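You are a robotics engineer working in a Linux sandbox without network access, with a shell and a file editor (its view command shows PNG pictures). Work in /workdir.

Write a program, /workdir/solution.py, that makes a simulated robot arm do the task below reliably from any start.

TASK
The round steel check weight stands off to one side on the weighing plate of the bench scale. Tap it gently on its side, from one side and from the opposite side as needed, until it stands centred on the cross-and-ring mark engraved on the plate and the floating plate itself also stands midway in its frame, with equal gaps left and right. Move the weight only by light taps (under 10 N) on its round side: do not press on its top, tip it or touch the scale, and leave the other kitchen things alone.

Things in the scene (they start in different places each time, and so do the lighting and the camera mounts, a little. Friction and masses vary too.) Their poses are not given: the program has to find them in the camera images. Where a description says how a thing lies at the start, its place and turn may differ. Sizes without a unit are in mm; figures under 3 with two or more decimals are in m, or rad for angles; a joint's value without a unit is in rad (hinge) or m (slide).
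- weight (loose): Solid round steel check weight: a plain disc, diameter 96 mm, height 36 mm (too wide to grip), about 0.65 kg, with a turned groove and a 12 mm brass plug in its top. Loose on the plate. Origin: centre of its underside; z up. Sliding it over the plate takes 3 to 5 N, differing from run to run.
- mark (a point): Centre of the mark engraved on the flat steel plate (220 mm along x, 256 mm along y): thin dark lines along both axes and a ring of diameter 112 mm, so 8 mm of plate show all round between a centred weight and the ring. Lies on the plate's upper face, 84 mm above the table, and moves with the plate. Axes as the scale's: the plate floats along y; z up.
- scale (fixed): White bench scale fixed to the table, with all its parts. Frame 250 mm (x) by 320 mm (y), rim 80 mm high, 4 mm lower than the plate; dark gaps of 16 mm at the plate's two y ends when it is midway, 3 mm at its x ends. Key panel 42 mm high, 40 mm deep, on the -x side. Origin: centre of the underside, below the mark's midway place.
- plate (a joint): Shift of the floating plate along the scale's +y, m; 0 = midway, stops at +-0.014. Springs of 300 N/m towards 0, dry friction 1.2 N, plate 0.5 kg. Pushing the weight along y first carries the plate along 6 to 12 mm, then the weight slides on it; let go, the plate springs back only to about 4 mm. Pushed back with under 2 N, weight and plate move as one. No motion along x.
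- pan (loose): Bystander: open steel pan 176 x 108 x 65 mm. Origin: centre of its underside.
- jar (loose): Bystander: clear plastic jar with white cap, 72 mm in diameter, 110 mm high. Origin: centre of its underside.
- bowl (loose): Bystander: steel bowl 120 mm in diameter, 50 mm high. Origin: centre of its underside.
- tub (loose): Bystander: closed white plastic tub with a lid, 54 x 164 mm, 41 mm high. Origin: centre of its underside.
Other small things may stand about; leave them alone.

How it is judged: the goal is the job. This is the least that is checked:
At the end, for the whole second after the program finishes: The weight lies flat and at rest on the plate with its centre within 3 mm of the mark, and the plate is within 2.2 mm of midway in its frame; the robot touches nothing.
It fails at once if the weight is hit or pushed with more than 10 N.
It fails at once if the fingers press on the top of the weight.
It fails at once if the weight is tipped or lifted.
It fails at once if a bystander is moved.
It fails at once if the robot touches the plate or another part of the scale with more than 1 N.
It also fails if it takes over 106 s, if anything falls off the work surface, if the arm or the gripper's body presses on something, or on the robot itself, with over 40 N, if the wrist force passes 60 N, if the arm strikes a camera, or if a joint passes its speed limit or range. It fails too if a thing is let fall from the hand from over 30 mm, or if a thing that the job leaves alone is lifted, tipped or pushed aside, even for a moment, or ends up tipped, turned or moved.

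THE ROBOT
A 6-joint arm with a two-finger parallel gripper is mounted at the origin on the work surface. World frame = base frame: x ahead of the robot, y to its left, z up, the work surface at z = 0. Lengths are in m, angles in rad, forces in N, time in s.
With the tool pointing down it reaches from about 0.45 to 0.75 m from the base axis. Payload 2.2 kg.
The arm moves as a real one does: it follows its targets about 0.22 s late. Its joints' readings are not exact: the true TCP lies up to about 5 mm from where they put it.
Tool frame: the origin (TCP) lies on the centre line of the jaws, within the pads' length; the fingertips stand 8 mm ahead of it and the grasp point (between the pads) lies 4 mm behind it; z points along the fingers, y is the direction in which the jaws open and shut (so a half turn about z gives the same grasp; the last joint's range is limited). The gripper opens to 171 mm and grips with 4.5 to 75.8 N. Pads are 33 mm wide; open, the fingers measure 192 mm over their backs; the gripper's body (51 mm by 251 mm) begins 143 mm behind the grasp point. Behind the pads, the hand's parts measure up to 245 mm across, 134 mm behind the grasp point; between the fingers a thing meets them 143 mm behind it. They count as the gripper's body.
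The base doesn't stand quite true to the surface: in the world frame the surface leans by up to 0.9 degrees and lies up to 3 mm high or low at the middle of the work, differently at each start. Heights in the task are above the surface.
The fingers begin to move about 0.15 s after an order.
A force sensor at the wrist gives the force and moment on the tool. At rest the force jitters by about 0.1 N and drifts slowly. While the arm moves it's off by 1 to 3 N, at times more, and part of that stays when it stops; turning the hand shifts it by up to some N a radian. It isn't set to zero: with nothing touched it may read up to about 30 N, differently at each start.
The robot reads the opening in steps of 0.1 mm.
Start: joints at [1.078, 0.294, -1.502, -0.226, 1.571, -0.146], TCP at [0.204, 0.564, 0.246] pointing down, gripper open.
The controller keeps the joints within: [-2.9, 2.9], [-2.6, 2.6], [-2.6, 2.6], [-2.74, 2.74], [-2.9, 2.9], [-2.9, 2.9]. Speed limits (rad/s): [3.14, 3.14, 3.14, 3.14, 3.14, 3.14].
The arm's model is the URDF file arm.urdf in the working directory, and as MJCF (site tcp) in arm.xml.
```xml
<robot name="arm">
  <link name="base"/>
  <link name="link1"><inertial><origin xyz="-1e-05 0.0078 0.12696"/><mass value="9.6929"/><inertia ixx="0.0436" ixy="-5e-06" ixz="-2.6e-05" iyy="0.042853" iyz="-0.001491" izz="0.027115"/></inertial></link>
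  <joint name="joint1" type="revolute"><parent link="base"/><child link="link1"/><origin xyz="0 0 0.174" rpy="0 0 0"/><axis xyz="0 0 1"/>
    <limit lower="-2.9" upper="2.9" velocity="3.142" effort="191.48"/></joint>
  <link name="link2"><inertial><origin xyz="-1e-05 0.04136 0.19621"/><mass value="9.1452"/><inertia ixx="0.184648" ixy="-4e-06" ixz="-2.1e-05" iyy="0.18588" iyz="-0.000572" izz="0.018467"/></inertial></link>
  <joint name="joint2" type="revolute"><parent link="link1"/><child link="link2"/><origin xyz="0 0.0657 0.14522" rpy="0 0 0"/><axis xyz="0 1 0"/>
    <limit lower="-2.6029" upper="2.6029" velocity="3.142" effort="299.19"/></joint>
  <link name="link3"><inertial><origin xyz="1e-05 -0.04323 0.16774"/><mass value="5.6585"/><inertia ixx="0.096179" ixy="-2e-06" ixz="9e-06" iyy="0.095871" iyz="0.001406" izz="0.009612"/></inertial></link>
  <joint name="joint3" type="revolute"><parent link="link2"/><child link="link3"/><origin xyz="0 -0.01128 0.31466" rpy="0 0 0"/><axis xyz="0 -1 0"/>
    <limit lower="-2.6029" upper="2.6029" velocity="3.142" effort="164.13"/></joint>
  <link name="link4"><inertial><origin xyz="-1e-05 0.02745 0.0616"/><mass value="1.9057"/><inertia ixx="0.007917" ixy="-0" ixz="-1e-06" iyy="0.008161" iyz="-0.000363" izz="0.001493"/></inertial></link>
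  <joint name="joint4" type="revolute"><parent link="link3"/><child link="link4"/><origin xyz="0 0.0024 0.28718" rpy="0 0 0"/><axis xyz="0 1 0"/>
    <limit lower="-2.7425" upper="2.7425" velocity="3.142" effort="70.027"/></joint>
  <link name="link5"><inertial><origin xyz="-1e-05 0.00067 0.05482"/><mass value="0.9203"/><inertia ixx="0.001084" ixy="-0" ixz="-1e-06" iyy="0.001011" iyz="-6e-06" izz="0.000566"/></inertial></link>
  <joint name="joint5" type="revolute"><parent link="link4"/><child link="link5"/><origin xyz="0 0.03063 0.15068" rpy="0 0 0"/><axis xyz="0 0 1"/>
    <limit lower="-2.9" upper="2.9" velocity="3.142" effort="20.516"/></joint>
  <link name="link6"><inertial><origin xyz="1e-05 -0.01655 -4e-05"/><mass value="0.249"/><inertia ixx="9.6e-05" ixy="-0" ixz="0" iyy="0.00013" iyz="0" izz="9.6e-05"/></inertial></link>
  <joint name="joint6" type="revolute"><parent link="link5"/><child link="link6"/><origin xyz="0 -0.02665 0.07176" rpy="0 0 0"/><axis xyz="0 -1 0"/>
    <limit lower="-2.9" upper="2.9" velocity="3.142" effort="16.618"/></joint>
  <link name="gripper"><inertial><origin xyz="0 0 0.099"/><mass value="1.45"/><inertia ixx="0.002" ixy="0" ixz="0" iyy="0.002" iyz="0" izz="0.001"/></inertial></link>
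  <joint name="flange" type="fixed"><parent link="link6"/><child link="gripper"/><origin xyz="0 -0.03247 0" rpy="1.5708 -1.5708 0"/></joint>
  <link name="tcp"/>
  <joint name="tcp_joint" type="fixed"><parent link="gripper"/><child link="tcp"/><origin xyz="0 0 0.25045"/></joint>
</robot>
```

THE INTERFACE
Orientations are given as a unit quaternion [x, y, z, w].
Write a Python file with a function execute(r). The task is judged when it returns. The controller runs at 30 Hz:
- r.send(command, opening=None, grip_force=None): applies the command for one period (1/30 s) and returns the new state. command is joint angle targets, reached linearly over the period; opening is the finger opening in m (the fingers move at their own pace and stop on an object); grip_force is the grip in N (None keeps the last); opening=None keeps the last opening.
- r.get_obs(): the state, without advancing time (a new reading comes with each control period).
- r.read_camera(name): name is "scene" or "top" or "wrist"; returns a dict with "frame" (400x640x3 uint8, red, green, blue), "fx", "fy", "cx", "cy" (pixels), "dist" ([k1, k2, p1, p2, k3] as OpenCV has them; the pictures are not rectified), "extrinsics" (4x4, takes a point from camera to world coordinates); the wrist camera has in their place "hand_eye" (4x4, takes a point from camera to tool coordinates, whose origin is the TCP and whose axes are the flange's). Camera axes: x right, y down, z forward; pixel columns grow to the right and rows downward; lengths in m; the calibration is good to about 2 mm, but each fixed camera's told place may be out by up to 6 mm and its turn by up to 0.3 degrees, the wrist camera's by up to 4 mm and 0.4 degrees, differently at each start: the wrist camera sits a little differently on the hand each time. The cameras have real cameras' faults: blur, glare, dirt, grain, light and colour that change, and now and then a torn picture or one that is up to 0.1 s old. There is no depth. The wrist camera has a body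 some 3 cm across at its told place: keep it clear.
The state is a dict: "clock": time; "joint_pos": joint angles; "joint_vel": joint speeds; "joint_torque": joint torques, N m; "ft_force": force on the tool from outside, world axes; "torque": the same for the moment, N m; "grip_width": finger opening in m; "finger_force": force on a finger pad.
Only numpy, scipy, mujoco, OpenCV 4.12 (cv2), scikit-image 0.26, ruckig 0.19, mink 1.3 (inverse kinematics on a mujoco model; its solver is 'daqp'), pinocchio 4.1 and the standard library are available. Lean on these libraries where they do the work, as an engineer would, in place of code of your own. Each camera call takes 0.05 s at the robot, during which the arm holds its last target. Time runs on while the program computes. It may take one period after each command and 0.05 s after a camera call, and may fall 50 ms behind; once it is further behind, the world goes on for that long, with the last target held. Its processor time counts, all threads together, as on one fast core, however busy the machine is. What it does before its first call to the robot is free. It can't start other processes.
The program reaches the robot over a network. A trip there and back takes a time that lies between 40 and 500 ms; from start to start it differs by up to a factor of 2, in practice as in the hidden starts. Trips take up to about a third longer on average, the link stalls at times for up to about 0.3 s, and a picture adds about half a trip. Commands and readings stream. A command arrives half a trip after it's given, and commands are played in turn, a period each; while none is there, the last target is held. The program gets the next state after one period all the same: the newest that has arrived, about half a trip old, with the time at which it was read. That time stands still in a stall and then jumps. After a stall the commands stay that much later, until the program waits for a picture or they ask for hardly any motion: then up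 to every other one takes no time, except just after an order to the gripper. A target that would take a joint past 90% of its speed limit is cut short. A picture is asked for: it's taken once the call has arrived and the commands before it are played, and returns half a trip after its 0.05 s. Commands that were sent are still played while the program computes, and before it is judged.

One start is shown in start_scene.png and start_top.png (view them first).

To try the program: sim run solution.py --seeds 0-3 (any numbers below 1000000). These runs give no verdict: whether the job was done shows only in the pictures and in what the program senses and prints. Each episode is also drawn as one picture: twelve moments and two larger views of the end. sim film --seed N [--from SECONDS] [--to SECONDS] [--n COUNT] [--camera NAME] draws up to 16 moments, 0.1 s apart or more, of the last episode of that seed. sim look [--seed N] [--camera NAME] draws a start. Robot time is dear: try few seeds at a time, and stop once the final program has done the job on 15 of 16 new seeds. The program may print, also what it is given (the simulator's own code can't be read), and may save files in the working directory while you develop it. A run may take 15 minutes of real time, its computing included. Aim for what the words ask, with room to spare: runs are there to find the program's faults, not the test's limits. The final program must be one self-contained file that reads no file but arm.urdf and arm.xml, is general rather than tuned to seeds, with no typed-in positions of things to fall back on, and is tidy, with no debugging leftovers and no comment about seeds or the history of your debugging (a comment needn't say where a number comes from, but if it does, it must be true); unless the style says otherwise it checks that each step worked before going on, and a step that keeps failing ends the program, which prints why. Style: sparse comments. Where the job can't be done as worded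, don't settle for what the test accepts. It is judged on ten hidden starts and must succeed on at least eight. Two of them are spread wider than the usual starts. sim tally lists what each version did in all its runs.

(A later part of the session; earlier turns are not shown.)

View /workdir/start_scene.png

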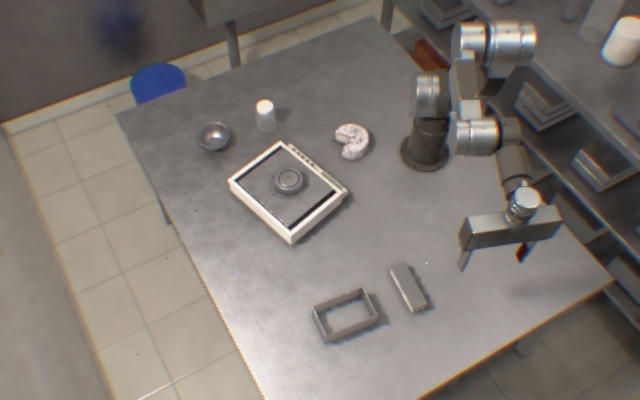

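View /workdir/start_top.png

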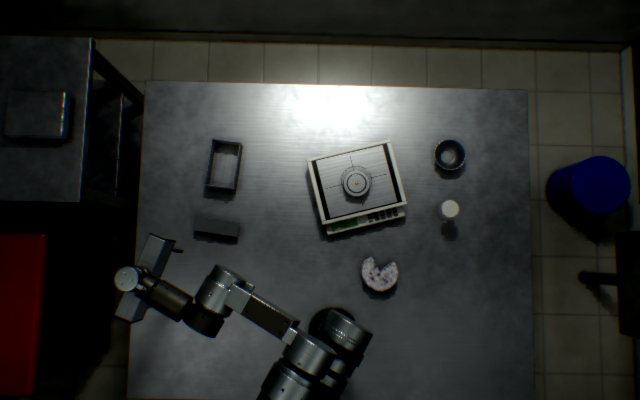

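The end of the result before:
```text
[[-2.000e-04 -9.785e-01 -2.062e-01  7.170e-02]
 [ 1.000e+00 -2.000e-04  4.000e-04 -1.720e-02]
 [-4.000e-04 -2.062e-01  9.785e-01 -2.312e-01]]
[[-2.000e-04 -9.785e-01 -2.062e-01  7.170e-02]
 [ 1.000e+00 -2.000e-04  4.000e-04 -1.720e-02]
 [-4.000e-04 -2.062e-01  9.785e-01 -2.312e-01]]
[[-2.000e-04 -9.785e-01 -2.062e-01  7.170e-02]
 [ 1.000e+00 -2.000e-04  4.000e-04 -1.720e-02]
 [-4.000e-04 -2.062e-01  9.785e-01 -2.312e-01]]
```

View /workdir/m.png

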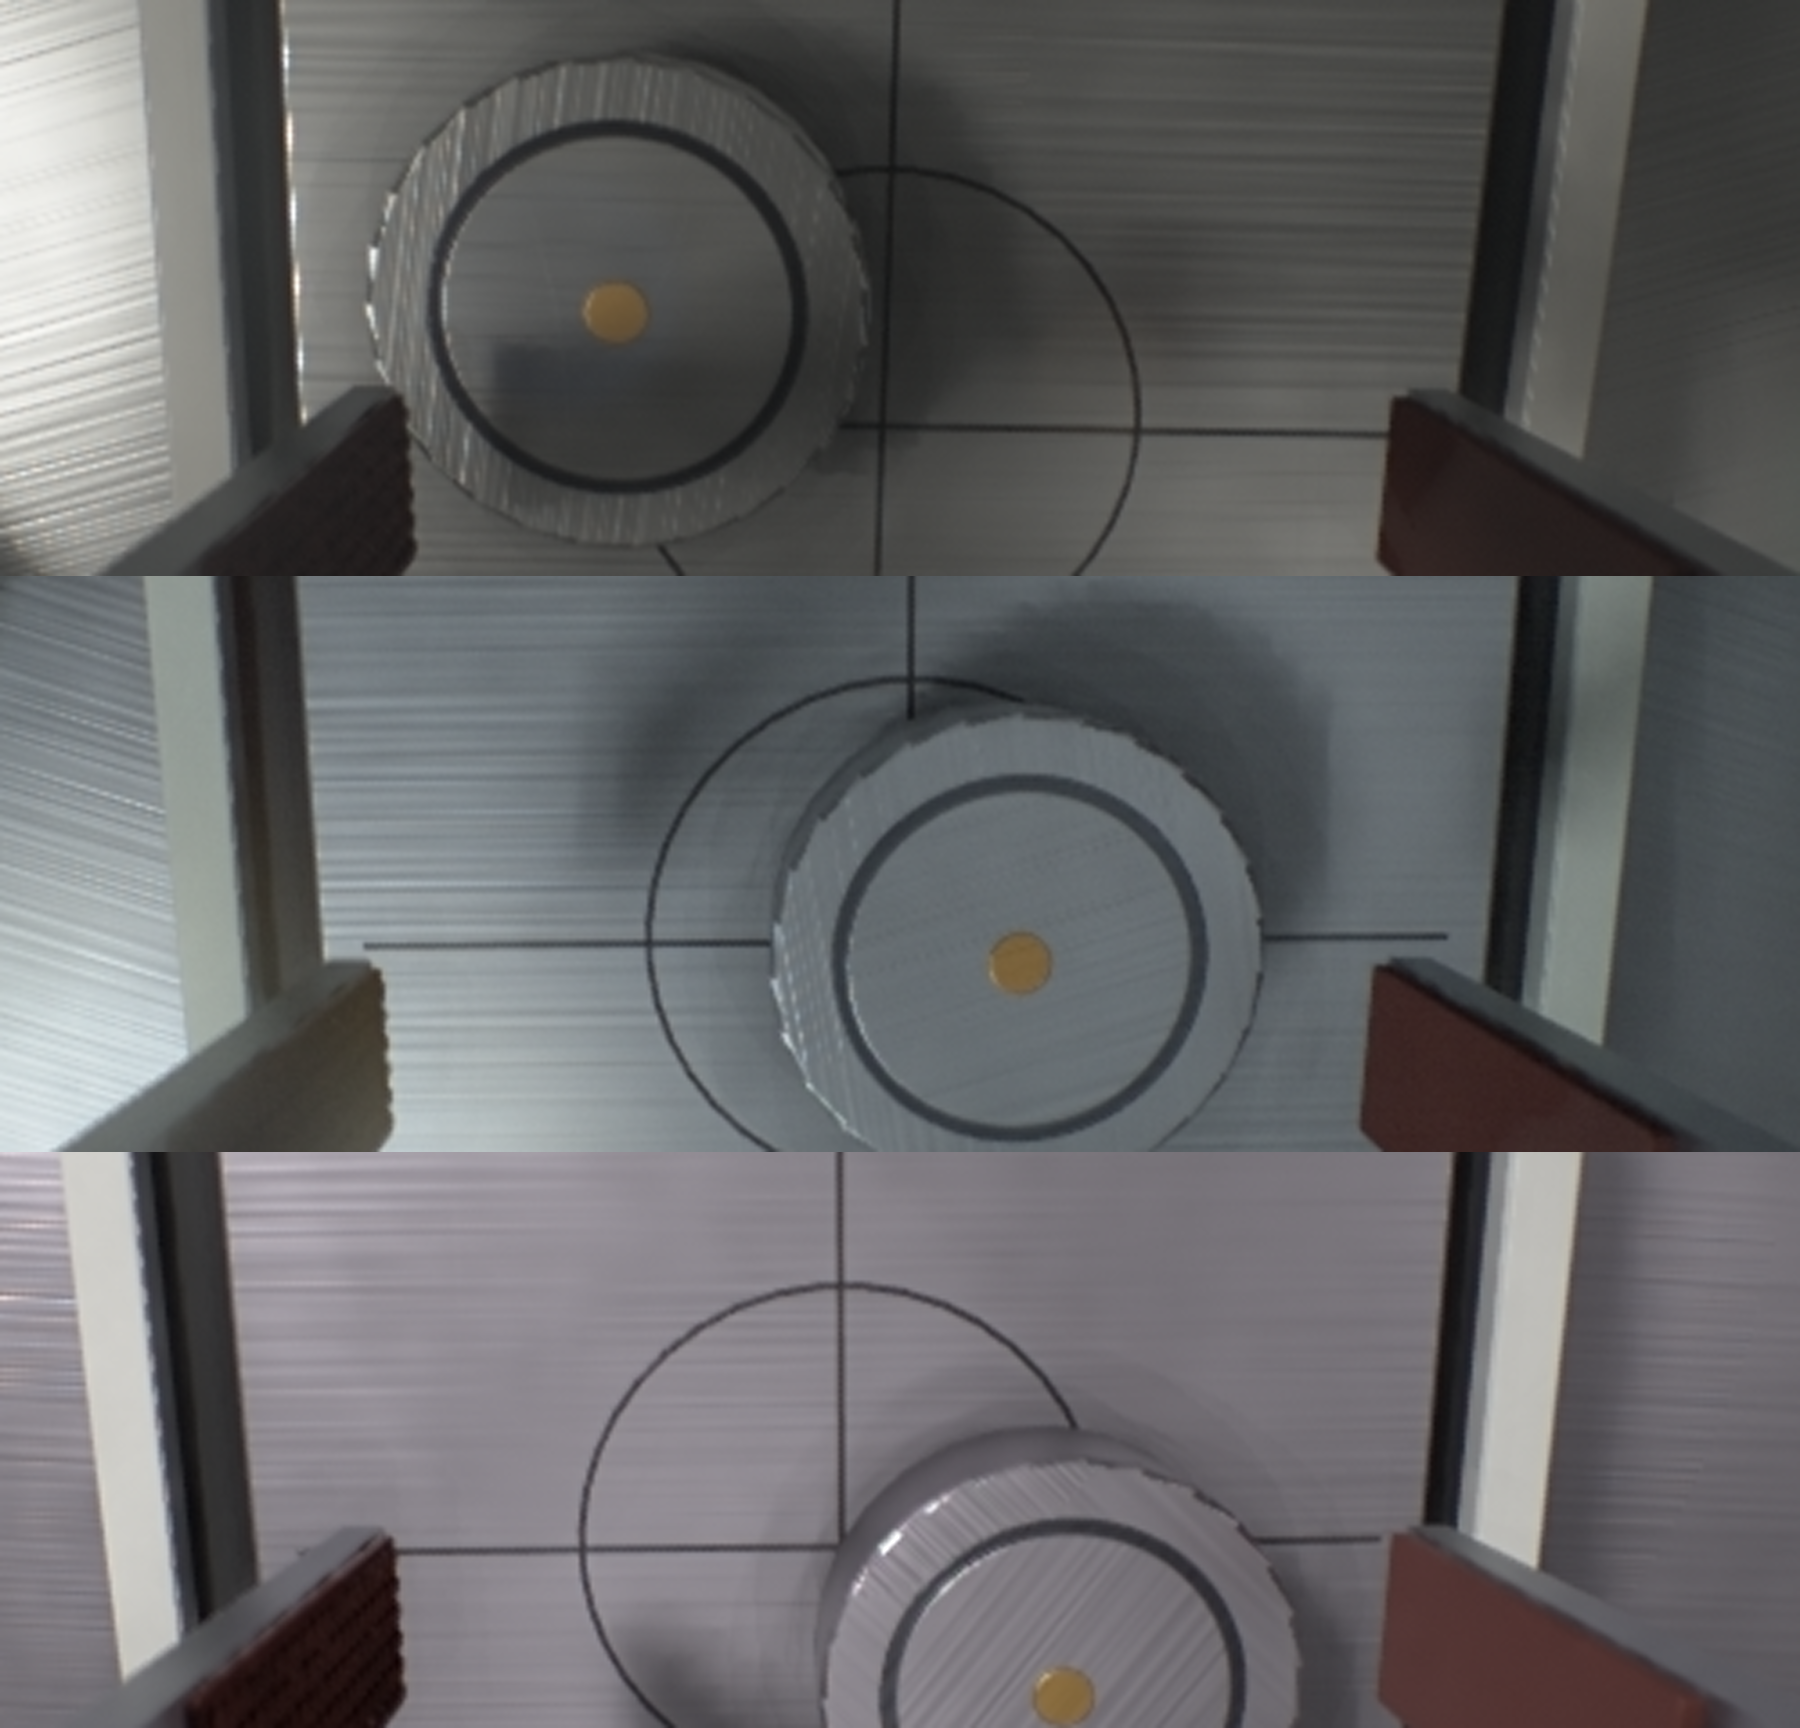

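```bash
cd /workdir; cat > solution.py <<'E'
"""Centre the check weight on the scale's mark, and the floating plate in its frame.

The open fingers straddle the weight, so either can tap it while the wrist camera sees
weight, mark and frame at once. The weight is tapped along the scale's x, then along
its y, and last the plate is nudged back to midway from the opposite side.
"""
from dataclasses import dataclass

import cv2
import mujoco
import numpy as np
from scipy.ndimage import gaussian_filter1d, map_coordinates
from scipy.optimize import least_squares
from scipy.spatial.transform import Rotation

cv2.setNumThreads(1)

DT = 1 / 30
X, Y = 0, 1

PLATE_Z = 0.084
PLATE_HALF = (0.110, 0.128)
GAP = (0.003, 0.016)
FRAME_HALF = (0.125, 0.160)
RIM_DROP = 0.004
RING_R = 0.056
WEIGHT_R = 0.048
WEIGHT_H = 0.036
GROOVE_R = 0.035
PLUG_R = 0.006
LEAST_CARRY = 0.006  # the plate yields at least this far before the weight slides

OPENING = 0.126
TIP_AHEAD = 0.008
TAP_HEIGHT = 0.017  # of the fingertips, above the plate
HOVER_HEIGHT = 0.060
SURVEY_HEIGHT = 0.150
LEAN = np.radians(2.5)  # the fingertip leads, so the pad stays off the weight's top edge
CLIMB = np.radians(0.5)  # a pad that sinks while pushing would clamp the weight down
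TAP_SPEED = 0.016
MAX_SLIDE = 0.018
STANDOFF = 0.003
MOUNT_DOUBT = 0.006
FORCE_LIMIT = 8.5

AIM = 0.0006
ACCEPT_WEIGHT = 0.0015
ACCEPT_PLATE = 0.0010
DEADLINE = 96.0


class Failure(Exception):
    pass


class BadPicture(Exception):
    pass


def transform(position=(0, 0, 0), rotvec=(0, 0, 0)):
    T = np.eye(4)
    T[:3, :3] = Rotation.from_rotvec(rotvec).as_matrix()
    T[:3, 3] = position
    return T


def apply(T, points):
    return np.asarray(points) @ T[:3, :3].T + T[:3, 3]


def yaw_of(T):
    return np.arctan2(T[1, 0], T[0, 0])


def grid(half_x, half_y, step):
    axes = [np.arange(-round(h / step), round(h / step) + 1) * step for h in (half_x, half_y)]
    return np.stack(np.meshgrid(*axes, indexing="ij"), -1)


def bandpass(image, fine, coarse):
    image = image.astype(np.float32)
    return cv2.GaussianBlur(image, (0, 0), fine) - cv2.GaussianBlur(image, (0, 0), coarse)


def best_match(image, template, places):
    """Score and place of the template's centre where it fits best."""
    scores = cv2.matchTemplate(image, template, cv2.TM_CCOEFF_NORMED)
    _, score, _, (col, row) = cv2.minMaxLoc(scores)
    return score, places[row + template.shape[0] // 2, col + template.shape[1] // 2]


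def folded(points, yaw):
    """Absolute coordinates of the points along axes turned by yaw."""
    c, s = np.cos(yaw), np.sin(yaw)
    return np.abs(points @ [c, s]), np.abs(points @ [-s, c])


class Picture:
    """An undistorted picture, addressed by points on a plane at some height in some frame."""

    def __init__(self, shot, camera_pose):
        self.K = np.array([[shot["fx"], 0, shot["cx"]], [0, shot["fy"], shot["cy"]], [0, 0, 1]])
        self.from_world = np.linalg.inv(camera_pose)
        rgb = cv2.undistort(shot["frame"], self.K, np.asarray(shot["dist"])).astype(np.float32)
        self.grey = cv2.cvtColor(rgb, cv2.COLOR_RGB2GRAY)
        self.yellow = (rgb[..., :2].min(-1) - rgb[..., 2]) / (self.grey + 10)
        self.hidden = np.ones(self.grey.shape, np.uint8)
        self.hidden[3:-3, 3:-3] = 0

    def hide(self, corners):
        p = apply(self.from_world, corners) @ self.K.T
        hull = cv2.convexHull(np.round(p[:, :2] / p[:, 2:]).astype(np.int32))
        cv2.fillConvexPoly(self.hidden, hull, 1)

    def homography(self, frame, height):
        T = (self.from_world @ frame)[:3]
        return self.K @ np.c_[T[:, :2], T[:, 3] + height * T[:, 2]]

    def pixels(self, frame, height, points):
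        H = self.homography(frame, height)
        return cv2.perspectiveTransform(points.reshape(1, -1, 2), H).reshape(points.shape)

    def points(self, frame, height, pixels):
        H = np.linalg.inv(self.homography(frame, height))
        p = pixels @ H[:, :2].T + H[:, 2]
        return p[:, :2] / p[:, 2:]

    def sample(self, layer, frame, height, points):
        uv = self.pixels(frame, height, points)
        return map_coordinates(layer, [uv[..., 1], uv[..., 0]], order=1, mode="nearest")

    def dark_lines(self, frame, height, points):
        grey = cv2.GaussianBlur(np.log(self.sample(self.grey, frame, height, points) + 10), (0, 0), 0.6)
        lines = cv2.morphologyEx(grey, cv2.MORPH_BLACKHAT, np.ones((7, 7), np.uint8))
        return np.minimum(lines, 0.3) * (1 - self.sample(self.hidden, frame, height, points))

    def trace(self, frame, curve, reach):
        """Pixels at which the curve shows, searched across it within reach."""
        step, pad = 0.0004, 6
        half = round(reach / step) + pad
        across = np.arange(-half, half + 1) * step
        along = np.linspace(-0.002, 0.002, 7)
        tangents = curve.normals[:, ::-1] * [1, -1]
        patch = (curve.points[:, None, None] + across[:, None, None] * curve.normals[:, None, None]
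                 + along[:, None] * tangents[:, None, None])
        profile = self.sample(self.grey, frame, curve.height, patch).mean(2)
        profile /= profile.mean(1, keepdims=True) + 10
        if curve.width:
            sigma = 0.6 * curve.width / step
            response = gaussian_filter1d(profile, sigma, order=2, mode="nearest") * sigma**2
        else:
            response = np.abs(gaussian_filter1d(profile, 1.5, order=1, mode="nearest")) * 1.5
        peak = response[:, pad:-pad].argmax(1) + pad
        before, top, after = (response[np.arange(len(peak)), peak + k] for k in (-1, 0, 1))
        good = (top > 0.012) & (top > before) & (top > after)
        good &= ~self.sample(self.hidden, frame, curve.height, patch[:, pad:-pad, 3]).any(1)
        shift = across[peak] + step * (after - before) / np.maximum(2 * (2 * top - before - after), 1e-9)
        return self.pixels(frame, curve.height, curve.points + shift[:, None] * curve.normals)[good]


class Circle:
    """A dark circle of the given line width about the origin."""

    def __init__(self, radius, height, width):
        angles = np.linspace(0, 2 * np.pi, 60, endpoint=False)
        self.radius, self.height, self.width = radius, height, width
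        self.normals = np.c_[np.cos(angles), np.sin(angles)]
        self.points = radius * self.normals

    def miss(self, points):
        return np.linalg.norm(points, axis=1) - self.radius


class Line:
    """A dark line, or with no width an edge, on which one coordinate is constant."""

    def __init__(self, axis, level, half_length, height=0.0, width=0.0):
        along = np.arange(-half_length, half_length, 0.005)
        self.axis, self.level, self.height, self.width = axis, level, height, width
        self.normals = np.tile(np.eye(2)[axis], (len(along), 1))
        self.points = level * self.normals + along[:, None] * np.eye(2)[1 - axis]

    def miss(self, points):
        return points[:, self.axis] - self.level


GROOVE = Circle(GROOVE_R, WEIGHT_H, 0.003)
MARK = [Circle(RING_R, 0.0, 0.0012), Line(X, 0, 0.105, width=0.0012), Line(Y, 0, 0.09, width=0.0012)]
PLATE_ENDS = [Line(Y, s * PLATE_HALF[Y], 0.1) for s in (-1, 1)]
FRAME_SIDES = [Line(X, s * FRAME_HALF[X], 0.135, -RIM_DROP) for s in (-1, 1)]
FRAME_ENDS = [Line(Y, s * FRAME_HALF[Y], 0.115, -RIM_DROP) for s in (-1, 1)]


@dataclass
class Sight:
    mark: np.ndarray  # pose in the world
    offset: np.ndarray  # of the weight from the mark, scale axes
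    plate: float  # shift from midway; nan if the frame's ends were not seen

    def weight(self, height):
        return apply(self.mark, [*self.offset, height])


def find_scale(picture):
    """Match score and rough pose of the mark, from a fixed camera."""
    table = transform([0.6, 0, PLATE_Z])
    places, patch = grid(0.48, 0.68, 0.004), grid(0.208, 0.208, 0.004)
    image = bandpass(np.sqrt(picture.sample(picture.grey, table, 0, places)), 0.8, 3)
    matches = []
    for yaw in np.radians(np.arange(-90, 90, 3)):
        x, y = folded(patch, yaw)
        frame = (x < FRAME_HALF[X]) & (y < FRAME_HALF[Y])
        well = (x < PLATE_HALF[X] + GAP[X]) & (y < PLATE_HALF[Y] + GAP[Y])
        plate = (x < PLATE_HALF[X]) & (y < PLATE_HALF[Y])
        matches.append((*best_match(image, bandpass(frame - 2.0 * well + plate, 0.8, 3), places), yaw))
    score, place, yaw = max(matches, key=lambda m: m[0])
    return score, table @ transform([*place, 0], [0, 0, yaw])


def match_mark(picture, guess, turns):
    places, patch = grid(0.15, 0.15, 0.001), grid(0.1, 0.1, 0.001)
    image = bandpass(picture.dark_lines(guess, 0, places), 1.2, 5)
    ring = np.abs(np.linalg.norm(patch, axis=-1) - RING_R)
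    matches = []
    for yaw in np.radians(turns):
        lines = np.minimum(ring, np.minimum(*folded(patch, yaw))) < 0.0009
        matches.append((*best_match(image, bandpass(lines, 1.2, 5), places), yaw))
    _, place, yaw = max(matches, key=lambda m: m[0])
    return guess @ transform([*place, 0], [0, 0, yaw])


def match_weight(picture, mark):
    places = grid(0.14, 0.16, 0.001)
    radius = np.linalg.norm(grid(0.042, 0.042, 0.001), axis=-1)
    brass = np.clip(picture.sample(picture.yellow, mark, WEIGHT_H, places), -0.3, 0.5)
    image = bandpass(picture.dark_lines(mark, WEIGHT_H, places) + brass, 1, 6)
    template = bandpass((np.abs(radius - GROOVE_R) < GROOVE.width / 2) | (radius < PLUG_R), 1, 6)
    return best_match(image, template, places)[1]


def fit_mark(picture, mark, reach):
    """Refine the mark's full pose on the engraved lines and the scale's edges."""
    traces = [(c, picture.trace(mark, c, reach)) for c in MARK + PLATE_ENDS + FRAME_SIDES]

    def misses(pose):
        return [c.miss(picture.points(pose, c.height, pixels)) for c, pixels in traces]

    def residuals(v):
        pose = mark @ transform(v[:3], v[3:])
        return np.concatenate(misses(pose) + [0.02 * pose[:2, 2]]) / 0.0003

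    v = least_squares(residuals, np.zeros(6), loss="cauchy", f_scale=reach / 0.0015,
                      x_scale=[0.001] * 3 + [0.01] * 3, ftol=1e-4, max_nfev=20).x
    mark = mark @ transform(v[:3], v[3:])
    hits = [np.sum(np.abs(m) < reach / 3) for m in misses(mark)]
    if min(hits[:len(MARK)]) < 2 or sum(hits[:len(MARK)]) < 25 or sum(hits[len(MARK):]) < 25:
        raise BadPicture("the mark is not clear")
    if abs(mark[2, 3] - PLATE_Z) > 0.018 or np.linalg.norm(mark[:2, 2]) > np.radians(3):
        raise BadPicture("the plate's height or lean is implausible")
    return mark


def fit_weight(picture, mark, groove):
    points = picture.points(mark, WEIGHT_H, groove)
    if len(points) >= 30:
        fit = least_squares(lambda c: GROOVE.miss(points - c) / 0.0003, points.mean(0),
                            loss="soft_l1", x_scale=0.001)
        if np.sum(np.abs(fit.fun) < 2) >= max(30, 0.7 * len(points)):
            return fit.x
    raise BadPicture("the weight is not clear")


def fit_plate(picture, mark):
    """Shift of the plate at rest, from the outer edges of the frame's two ends."""
    shifts = -np.concatenate([c.miss(picture.points(mark, c.height, picture.trace(mark, c, 0.007)))
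                              for c in FRAME_ENDS])
    agree = np.abs(shifts[:, None] - shifts) < 0.0006
    if agree.sum(1).max(initial=0) < 12:
        return np.nan
    return shifts[agree[agree.sum(1).argmax()]].mean()


def measure(shot, tool, guess, turns):
    picture = Picture(shot, tool @ shot["hand_eye"])
    fingers = [((-0.02, 0.022), (s * (OPENING / 2 - 0.003), s * (OPENING / 2 + 0.018)), (-0.15, 0.012))
               for s in (-1, 1)]
    body = ((-0.026, 0.026), (-0.126, 0.126), (-0.15, -0.147))
    for box in fingers + [body]:
        picture.hide(apply(tool, np.stack(np.meshgrid(*box), -1).reshape(-1, 3)))

    weight = guess @ transform([*match_weight(picture, guess), 0])
    groove = picture.trace(weight, GROOVE, 0.004)
    outline = (WEIGHT_R + 0.001) * GROOVE.normals
    picture.hide(apply(weight, [[*p, z] for p in outline for z in (0, WEIGHT_H)]))

    mark = match_mark(picture, guess, turns)
    for reach in (0.005, 0.0015):
        mark = fit_mark(picture, mark, reach)
    return Sight(mark, fit_weight(picture, mark, groove), fit_plate(picture, mark))


def tool_pose(pose):
    """Tool frame for [x, y, z of the point between the fingertips, yaw, lean about the tool's x]."""
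    return (transform(pose[:3], [0, 0, pose[3]]) @ transform(rotvec=[np.pi + pose[4], 0, 0])
            @ transform([0, 0, -TIP_AHEAD]))
E
cat > t1.py <<'E'
from solution import *
import pickle,glob,time,solution as S
np.set_printoptions(precision=2,suppress=True,linewidth=200)
ot=Picture.trace; tr=[]
def t(self,f,c,r):
    p=ot(self,f,c,r); tr.append((self,c,r,p)); return p
Picture.trace=t
rows=[]
for f in sorted(glob.glob('d/a_*')):
    D=pickle.load(open(f,'rb')); row=[]
    sc,g=find_scale(Picture(D['top'],D['top']['extrinsics'])); print(sc)
    for i,(c,o,p) in enumerate(D['w']):
        tr.clear(); t0=time.time()
        s=measure(c,tool_pose(np.r_[p[:2],p[2]-.008,p[3],0]),g,np.arange(-6,6.1,1.5) if i==0 else [0]); g=s.mark
        print('%.2f'%(time.time()-t0),s.mark[:3,3]*1e3,np.degrees([*s.mark[:2,2],yaw_of(s.mark)]),s.offset*1e3,round(s.plate*1e3,2))
        P=tr[0][0]; im=cv2.cvtColor(P.grey.astype(np.uint8),cv2.COLOR_GRAY2BGR); im[P.hidden>0,0]=160; out=[]
        for _,cv,r,px in tr:
            if r==.005 or not len(px): continue
            m=cv.miss(P.points(s.mark,cv.height,px)-(s.offset if cv is GROOVE else 0))*1e3
            out.append('%d:%.2f/%.2f'%(len(m),np.median(m),np.median(abs(m-np.median(m)))))
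            for u in px: cv2.circle(im,tuple(np.round(u).astype(int)),1,(0,0,255),-1)
        print('    ',*out); row.append(im)
    rows.append(np.hstack(row))
cv2.imwrite('m.png',np.vstack(rows))
E
python3 t1.py
```

View /workdir/m.png

```text
0.8138557076454163
0.10 [567.96  51.98  81.04] [ -0.45  -0.96 -16.24] [31.63 54.25] 0.7
     59:-0.38/0.08 41:0.39/0.09 23:-0.15/0.09 36:-0.01/0.06 21:0.22/0.04 20:-0.06/0.15 44:0.05/0.12 54:0.04/0.08 22:-0.60/0.08 12:-1.09/0.25
0.07 [568.05  51.75  81.88] [  0.72  -1.01 -16.21] [30.5  54.25] 0.61
     48:-0.27/0.17 41:0.08/0.06 17:-0.13/0.04 33:0.05/0.10 17:0.31/0.20 20:-0.11/0.09 54:0.08/0.07 22:-0.57/0.34 25:-0.71/0.14
0.07 [572.85  46.98  82.49] [ -0.02  -0.21 -16.3 ] [31.41 53.31] nan
     60:-0.30/0.05 41:0.05/0.06 21:0.00/0.04 17:-0.15/0.03 40:0.07/0.06 28:0.25/0.27 24:-0.16/0.22
0.862798810005188
0.09 [575.56 152.58  80.99] [ 1.06 -0.19 18.43] [  3.18 -18.3 ] -1.36
     60:-0.33/0.05 32:0.24/0.10 20:-0.08/0.05 15:-0.22/0.06 22:0.06/0.03 21:-0.11/0.06 44:-0.01/0.06 54:0.03/0.08 27:1.24/0.19 23:1.51/0.06
0.06 [575.66 152.07  81.67] [ 1.52 -0.01 18.39] [  2.98 -18.33] -1.42
     60:-0.36/0.06 32:0.20/0.04 9:-0.07/0.02 15:-0.16/0.01 21:0.02/0.07 21:-0.16/0.13 54:0.01/0.08 26:1.22/0.25 24:1.60/0.10
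0.07 [578.77 146.12  82.24] [ 0.94  0.27 18.42] [  3.39 -18.56] nan
     59:-0.40/0.06 35:0.23/0.09 14:0.10/0.05 10:-0.09/0.09 40:-0.02/0.05 25:-0.01/0.06 24:-0.01/0.09
0.7609644532203674
0.08 [551.22  58.17  82.01] [-0.76 -0.75  3.62] [-21.88 -42.04] -2.91
     60:-0.37/0.06 39:0.16/0.17 23:-0.31/0.06 22:-0.04/0.03 23:0.08/0.02 22:-0.21/0.04 48:0.01/0.13 54:0.14/0.14 24:3.04/0.05 28:2.82/0.09
0.07 [551.33  57.47  82.3 ] [-0.3  -0.68  3.6 ] [-22.14 -42.38] -2.97
     51:-0.24/0.09 39:0.11/0.26 12:-0.52/0.06 21:-0.03/0.05 18:0.13/0.05 22:-0.15/0.02 53:0.14/0.09 24:2.89/0.08 27:2.99/0.07
0.06 [553.13  55.21  82.94] [-0.81  0.1   3.68] [-21.41 -42.64] nan
     51:-0.33/0.18 40:0.22/0.06 20:-0.03/0.04 17:-0.08/0.03 40:-0.02/0.05 29:0.01/0.11 26:-0.05/0.13
```

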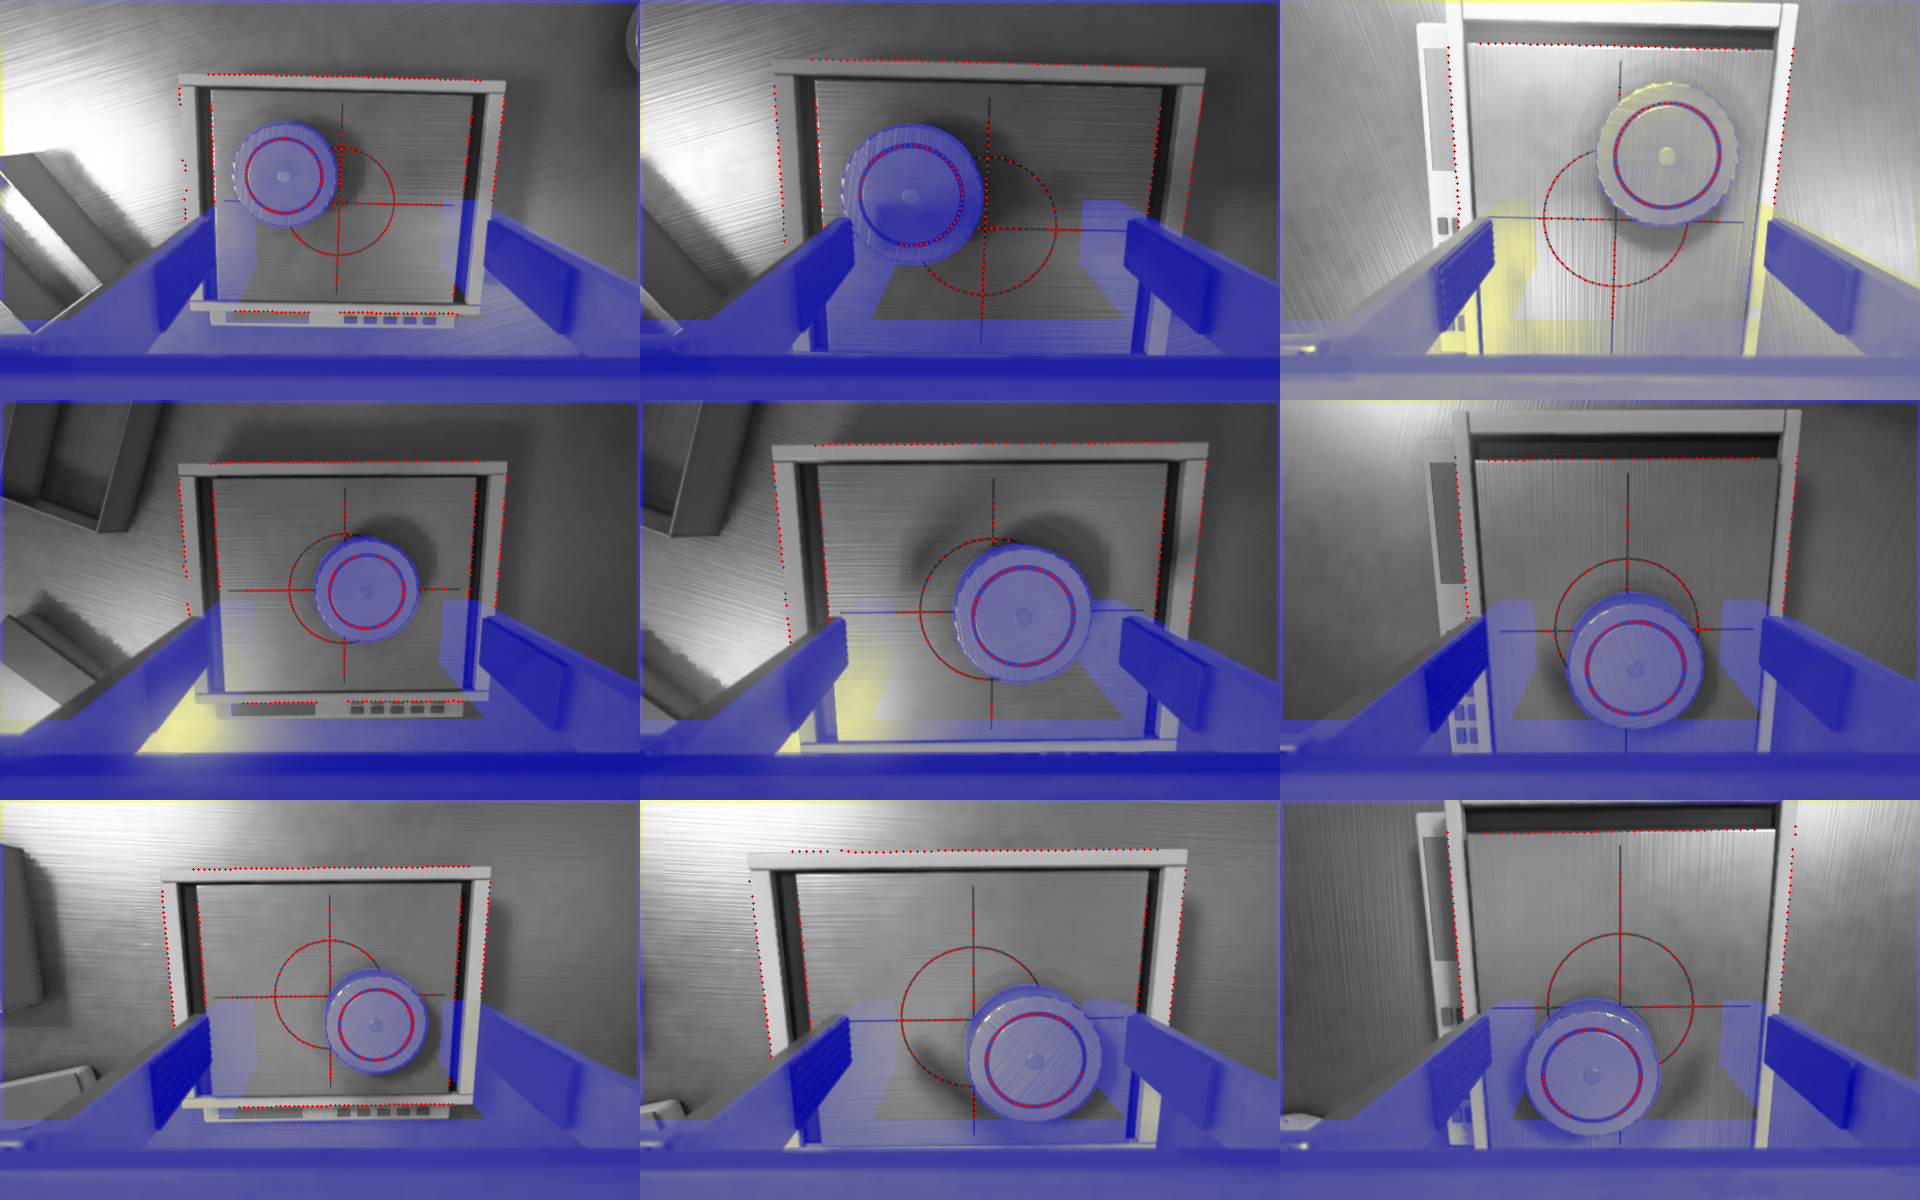

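```bash
cd /workdir; python3 - <<'E'
s=open('solution.py').read()
s=s.replace("GROOVE_R = 0.035","GROOVE_R = 0.0346").replace("RIM_DROP = 0.004\n","RIM_DROP = 0.004\nBEVEL = 0.0004  # edges show this far inside their nominal place\n")
s=s.replace("s * PLATE_HALF[Y], 0.1","s * (PLATE_HALF[Y] - BEVEL), 0.1").replace("s * FRAME_HALF[X], 0","s * (FRAME_HALF[X] - BEVEL), 0").replace("s * FRAME_HALF[Y], 0","s * (FRAME_HALF[Y] - BEVEL), 0")
s=s.replace("import numpy as np\n","import numpy as np\nimport ruckig\n").replace("MOUNT_DOUBT = 0.006","CONTACT_DOUBT = 0.0012").replace("SURVEY_HEIGHT = 0.150","SURVEY_HEIGHT = 0.160")
s=s.replace("def fit_mark(picture, mark, reach):","def fit_mark(picture, mark, reach, slope):")
s=s.replace("        return np.concatenate(misses(pose) + [0.02 * pose[:2, 2]]) / 0.0003","        prior = [0.02 * pose[:2, 2]] if slope is None else [0.05 * (pose[:2, 2] - slope)] * 10\n        return np.concatenate(misses(pose) + prior) / 0.0003")
s=s.replace('''def measure(shot, tool, guess, turns):
    picture = Picture(shot, tool @ shot["hand_eye"])
''','''def measure(picture, tool, guess, slope):
    """Locate mark, weight and frame; slope is the plate's, or None while the guess is still rough."""
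''').replace("match_mark(picture, guess, turns)\n    for","match_mark(picture, guess, np.linspace(-6, 6, 9) if slope is None else [0])\n    for").replace("fit_mark(picture, mark, reach)\n","fit_mark(picture, mark, reach, slope)\n")
s+='''

def progress(duration, ramp):
    """Smooth steps from 0 to 1, one per period, cruising at 1 / duration."""
    plan, path = ruckig.InputParameter(1), ruckig.Trajectory(1)
    rate = 1 / max(duration, 0.001)
    plan.current_position, plan.target_position = [0], [1]
    plan.max_velocity, plan.max_acceleration, plan.max_jerk = [rate], [rate / ramp], [3 * rate / ramp**2]
    ruckig.Ruckig(1).calculate(plan, path)
    return [path.at_time(min(t, path.duration))[0][0] for t in np.arange(DT, path.duration + DT, DT)]


class Arm:
    def __init__(self, robot):
        self.model = mujoco.MjModel.from_xml_path("arm.xml")
        self.data = mujoco.MjData(self.model)
        self.robot = robot
        self.state = robot.get_obs()
        self.q = np.array(self.state["joint_pos"])
        self.pose = None

    def solve(self, pose):
        goal, q, jacobian = tool_pose(pose), self.q.copy(), np.zeros((6, 6))
        for _ in range(60):
            self.data.qpos[:] = q
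            mujoco.mj_kinematics(self.model, self.data)
            turn = Rotation.from_matrix(goal[:3, :3] @ self.data.site_xmat[0].reshape(3, 3).T)
            error = np.r_[goal[:3, 3] - self.data.site_xpos[0], turn.as_rotvec()]
            if np.abs(error).max() < 1e-6 and np.all(np.abs(q) < self.model.jnt_range[:, 1] - 0.03):
                return q
            mujoco.mj_comPos(self.model, self.data)
            mujoco.mj_jacSite(self.model, self.data, jacobian[:3], jacobian[3:], 0)
            step = np.linalg.lstsq(jacobian, error, rcond=None)[0]
            q += step / max(1, np.abs(step).max() / 0.2)
        raise Failure("the weight is out of the arm's reach")

    def send(self, q):
        self.q = q
        self.state = self.robot.send(q, opening=OPENING, grip_force=40)

    def hold(self, seconds):
        for _ in range(round(seconds / DT)):
            self.send(self.q)

    def swing(self, goal):
        start, change = self.q, self.solve(goal) - self.q
        for u in progress(np.abs(change).max() / 1.0, 0.5):
            self.send(start + u * change)
        self.pose = goal

    def move(self, goal, speed=0.12, ramp=0.3, guarded=False):
        """Move in a straight line; False if a guarded move was stopped by force."""
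        start, change = self.pose, goal - self.pose
        rest = np.array(self.state["ft_force"])
        duration = max(np.linalg.norm(change[:3]) / speed, abs(change[3]) / 1.2, abs(change[4]) / 0.2)
        for u in progress(duration, ramp):
            self.pose = start + u * change
            self.send(self.solve(self.pose))
            if guarded and np.linalg.norm(self.state["ft_force"] - rest) > FORCE_LIMIT:
                return False
        return True


class Job:
    def __init__(self, robot):
        self.robot = robot
        self.arm = Arm(robot)
        self.mount = np.eye(4)  # correction of the wrist camera's told place
        self.slope = None
        self.sight = None
        self.straddling = None  # the scale axis along which the lowered fingers stand
        self.lost = {}  # length of stroke that has no lasting effect, by kind of tap and direction
        self.hard_taps = 0

    def look(self, need_plate=False):
        self.arm.hold(0.45)
        for attempt in range(6):
            if attempt in (2, 4):
                self.shift_view(attempt)
            shot, tool = self.robot.read_camera("wrist"), tool_pose(self.arm.pose)
            picture = Picture(shot, tool @ self.mount @ shot["hand_eye"])
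            try:
                sight = measure(picture, tool, self.sight.mark, self.slope)
                if need_plate and np.isnan(sight.plate):
                    raise BadPicture("the frame's ends are not clear")
                self.sight = sight
                return
            except BadPicture as fault:
                reason = fault
        raise Failure(f"the wrist camera keeps failing: {reason}")

    def shift_view(self, attempt):
        """Get glare or dirt off the features by moving along the pads' width."""
        step = (0.015 if self.straddling is None else 0.006) * (1 if attempt == 2 else -2)
        self.arm.move(self.arm.pose + np.r_[step * tool_pose(self.arm.pose)[:3, X], 0, 0])
        self.arm.hold(0.5)

    def jaw_yaw(self, axis):
        """Hand yaw that opens the jaws along a scale axis, with the camera away from the forearm."""
        mark = self.sight.mark
        easy = np.arctan2(mark[1, 3], mark[0, 3])
        yaw = yaw_of(mark) + (np.pi / 2 if axis == X else 0)
        return easy + (yaw - easy + np.pi / 2) % np.pi - np.pi / 2

    def survey(self):
        for name in ("top", "scene") * 2:
            shot = self.robot.read_camera(name)
            score, mark = find_scale(Picture(shot, shot["extrinsics"]))
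            if score > 0.45:
                break
        else:
            raise Failure("the scale was not found")
        self.sight = Sight(mark, np.zeros(2), np.nan)
        self.yaws = [self.jaw_yaw(axis) for axis in (X, Y)]
        above = self.sight.weight(SURVEY_HEIGHT)
        self.arm.swing(np.r_[above, self.yaws[Y], 0])
        marks, tools = [], []
        for axis in (Y, X):
            self.arm.move(np.r_[above, self.yaws[axis], 0])
            self.arm.hold(0.25)
            self.look()
            marks.append(self.sight.mark)
            tools.append(tool_pose(self.arm.pose))

        # The mark stood still, so its seeming shift over the quarter turn is the camera's mounting error.
        error = np.linalg.solve((tools[0] - tools[1])[:2, :2], (marks[1] - marks[0])[:2, 3])
        if np.linalg.norm(error) > 0.012:
            raise Failure("two views of the mark disagree")
        if abs(self.arm.state["grip_width"] - OPENING) > 0.003:
            raise Failure("the fingers did not reach their opening")
        self.mount = transform([*error, 0])
        self.slope = (marks[0] + marks[1])[:2, 2] / 2
        self.yaws = [yaw + yaw_of(marks[0]) - yaw_of(mark) for yaw in self.yaws]

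    def lift(self):
        if self.straddling is not None:
            self.straddling = None
            self.arm.move(np.r_[self.sight.weight(HOVER_HEIGHT), self.arm.pose[3], 0], 0.08)

    def straddle(self, axis):
        if self.straddling == axis:
            return
        self.lift()
        self.arm.move(np.r_[self.sight.weight(HOVER_HEIGHT), self.yaws[axis], 0])
        self.look()
        if np.linalg.norm(self.sight.weight(HOVER_HEIGHT) - self.arm.pose[:3]) > 0.007:
            raise Failure("the weight is not where it was seen before")
        self.straddling = axis
        if not self.arm.move(np.r_[self.sight.weight(TAP_HEIGHT), self.yaws[axis], 0], 0.05, guarded=True):
            raise Failure("the fingers met something on the way down")
        self.look(axis == Y)

    def tap(self, axis, sign, depth):
        """Touch the weight's side, go on by depth along the signed scale axis, let go and look."""
        mark, yaw = self.sight.mark, self.yaws[axis]
        way = sign * mark[:3, axis] + CLIMB * mark[:3, 2]
        lean = LEAN * np.sign(way[:2] @ [-np.sin(yaw), np.cos(yaw)])
        contact = self.sight.weight(TAP_HEIGHT) + way * (self.arm.state["grip_width"] / 2 - WEIGHT_R)
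        rebound = np.clip(depth, 0, 0.009) if axis == Y else 0

        def at(distance):
            return np.r_[contact + distance * way, yaw, lean]

        self.arm.move(at(-STANDOFF), 0.05, 0.2)
        if self.arm.move(at(depth), TAP_SPEED, 0.15, guarded=True):
            self.arm.hold(0.2)
        else:
            self.hard_taps += 1
        self.arm.move(self.arm.pose - np.r_[(rebound + STANDOFF) * way, 0, 0], 0.025, 0.15)
        self.look(axis == Y)
        if self.hard_taps >= 3:
            raise Failure("the weight does not yield to light taps")

    def centre(self, what, axis):
        """Tap until the weight's offset, or the plate's shift, is gone; taps err on the short side."""
        def error():
            return self.sight.plate if what == "plate" else self.sight.offset[axis]

        springy = (what, axis) == ("weight", Y)
        for _ in range(14):
            if abs(error()) < AIM:
                return
            if self.arm.state["clock"] > DEADLINE:
                raise Failure(f"time ran out while centring the {what}")
            if self.straddling != axis:
                self.straddle(axis)
                continue
            before = error()
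            sign = -np.sign(before)
            wanted = abs(before) / np.ceil(abs(before) / MAX_SLIDE)
            lost = self.lost.get((what, axis, sign), springy * LEAST_CARRY - CONTACT_DOUBT)
            self.tap(axis, sign, wanted + lost - (sign * self.sight.plate if springy else 0))
            self.lost[what, axis, sign] = lost = lost + wanted - sign * (error() - before)
        raise Failure(f"taps do not centre the {what}")

    def run(self):
        self.survey()
        for _ in range(3):
            self.centre("weight", X)
            self.centre("weight", Y)
            self.centre("plate", Y)
            self.lift()
            self.arm.move(np.r_[self.sight.weight(HOVER_HEIGHT), self.yaws[Y], 0])
            self.look(need_plate=True)
            off, shift = np.linalg.norm(self.sight.offset), abs(self.sight.plate)
            print(f"weight {off * 1000:.1f} mm from the mark, plate {shift * 1000:.1f} mm from midway")
            if off < ACCEPT_WEIGHT and shift < ACCEPT_PLATE:
                return
        raise Failure("weight and plate do not stay centred")


def execute(r):
    job = Job(r)
    try:
        job.run()
        print("done")
    except Failure as failure:
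        print(f"stopped: {failure}")
        job.lift()
        job.arm.hold(0.5)
'''
open('solution.py','w').write(s)
E
cat > hook.py <<'E'

import pickle as _pk
_log=[]; _F=[]
_m=measure
_pi=Picture.__init__
def _init(self,shot,cp):
    _pi(self,shot,cp); self.shot=shot; self.cp=cp
Picture.__init__=_init
def measure(p,tool,g,sl):
    _log.append((p.shot,p.cp,tool,g,sl))
    try: s=_m(p,tool,g,sl)
    except BadPicture as e:
        print('BAD',len(_log)-1,e); raise
    print('%2d t=%.1f off %6.2f %6.2f p %5.2f | mark %.1f %.1f %.1f tilt %.2f %.2f'%(len(_log)-1,_F[-1][0],*s.offset*1e3,s.plate*1e3,*s.mark[:3,3]*1e3,*np.degrees(s.mark[:2,2])))
    return s
_s=Arm.send
def _send(self,q):
    _s(self,q); o=self.state; _F.append([o['clock'],*o['ft_force'],o['grip_width'],o['finger_force'],*o['joint_pos'],*q])
Arm.send=_send
_t=Job.tap
def _tap(self,axis,sign,depth):
    n=len(_F); _t(self,axis,sign,depth); F=np.array(_F[n:]); d=F[:,1:4]-F[0,1:4]
    print('      ^ tap %s%+d depth %.1f  Fxy %.1f Fz %.1f..%.1f pad %.1f w %.1f..%.1f'%('xy'[axis],sign,depth*1e3,np.hypot(d[:,0],d[:,1]).max(),d[:,2].min(),d[:,2].max(),F[:,5].max(),F[:,4].min()*1e3,F[:,4].max()*1e3))
Job.tap=_tap
_e=execute
def execute(r):
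    _e(r); n='d/r_%d.pkl'%(_log[0][0]['frame'].sum()%1000000); print(n)
    _pk.dump((_log,np.array(_F)),open(n,'wb'))
E
cat solution.py hook.py > dev.py; sim run dev.py --seeds 2-3
```

```text
seed 2: ran (17.29 s, 0.06 s of it while the program computed)
  peaks (forces smoothed over 0.04 s; joint_speed as a share of its limit): {'wrist_N': 1.97, 'joint_speed': 0.38}
  printed:
     0 t=3.0 off  31.64  53.97 p  0.42 | mark 568.2 52.3 82.3 tilt -0.50 -0.87
     1 t=5.8 off  31.47  53.70 p  0.31 | mark 572.9 47.5 82.0 tilt -0.38 -0.93
     2 t=8.1 off  31.41  53.07 p  0.31 | mark 572.3 52.1 82.1 tilt -0.17 -0.38
    BAD 3 the mark is not clear
    BAD 4 the mark is not clear
    BAD 5 the mark is not clear
    BAD 6 the mark is not clear
    BAD 7 the mark is not clear
    BAD 8 the mark is not clear
    stopped: the wrist camera keeps failing: the mark is not clear
    d/r_858353.pkl
seed 3: ran (44.25 s, 0.11 s of it while the program computed)
  peaks (forces smoothed over 0.04 s; joint_speed as a share of its limit): {'wrist_N': 2.39, 'joint_speed': 0.38}
  printed:
     0 t=3.0 off -21.61 -41.87 p -2.82 | mark 551.4 58.2 83.6 tilt -0.88 -0.78
     1 t=6.0 off -21.35 -42.02 p -3.24 | mark 552.9 55.7 83.1 tilt -0.85 -0.57
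     2 t=8.2 off -21.35 -42.09 p   nan | mark 553.4 57.5 82.8 tilt -0.63 -0.50
     3 t=10.4 off -21.27 -42.18 p   nan | mark 553.6 57.4 83.1 tilt -0.70 -0.51
     4 t=13.4 off -11.79 -41.97 p   nan | mark 553.5 57.2 83.6 tilt -0.75 -0.55
          ^ tap x+1 depth 9.4  Fxy 1.5 Fz -0.7..1.2 pad 0.7 w 126.0..126.0
     5 t=16.1 off   0.01 -41.61 p   nan | mark 553.5 57.1 83.6 tilt -0.78 -0.46
          ^ tap x+1 depth 11.7  Fxy 2.5 Fz -0.4..2.3 pad 0.9 w 126.0..126.0
     6 t=19.7 off  -0.61 -41.43 p -3.10 | mark 553.9 57.2 83.7 tilt -0.80 -0.63
     7 t=21.8 off  -0.66 -41.49 p -3.00 | mark 553.7 56.9 83.4 tilt -0.75 -0.69
    BAD 8 the mark is not clear
     9 t=25.9 off  -0.70 -22.75 p -0.74 | mark 553.6 58.9 83.2 tilt -0.76 -0.68
          ^ tap y+1 depth 21.6  Fxy 1.6 Fz -1.7..0.3 pad 0.6 w 126.0..126.0
    BAD 10 the mark is not clear
    BAD 11 the mark is not clear
    BAD 12 the mark is not clear
    BAD 13 the mark is not clear
    14 t=33.2 off  -0.79 -12.26 p -0.04 | mark 553.5 59.6 83.3 tilt -0.80 -0.71
          ^ tap y+1 depth 12.0  Fxy 2.1 Fz -0.8..0.9 pad 0.7 w 126.0..126.0
    BAD 15 the mark is not clear
    BAD 16 the mark is not clear
    BAD 17 the mark is not clear
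    BAD 18 the mark is not clear
    BAD 19 the mark is not clear
    BAD 20 the mark is not clear
    stopped: the wrist camera keeps failing: the mark is not clear
    d/r_199579.pkl
seed 2 drawn, picture: /workdir/pics/film_6_2.png
seed 3 drawn, picture: /workdir/pics/film_6_3.png
2 run
```

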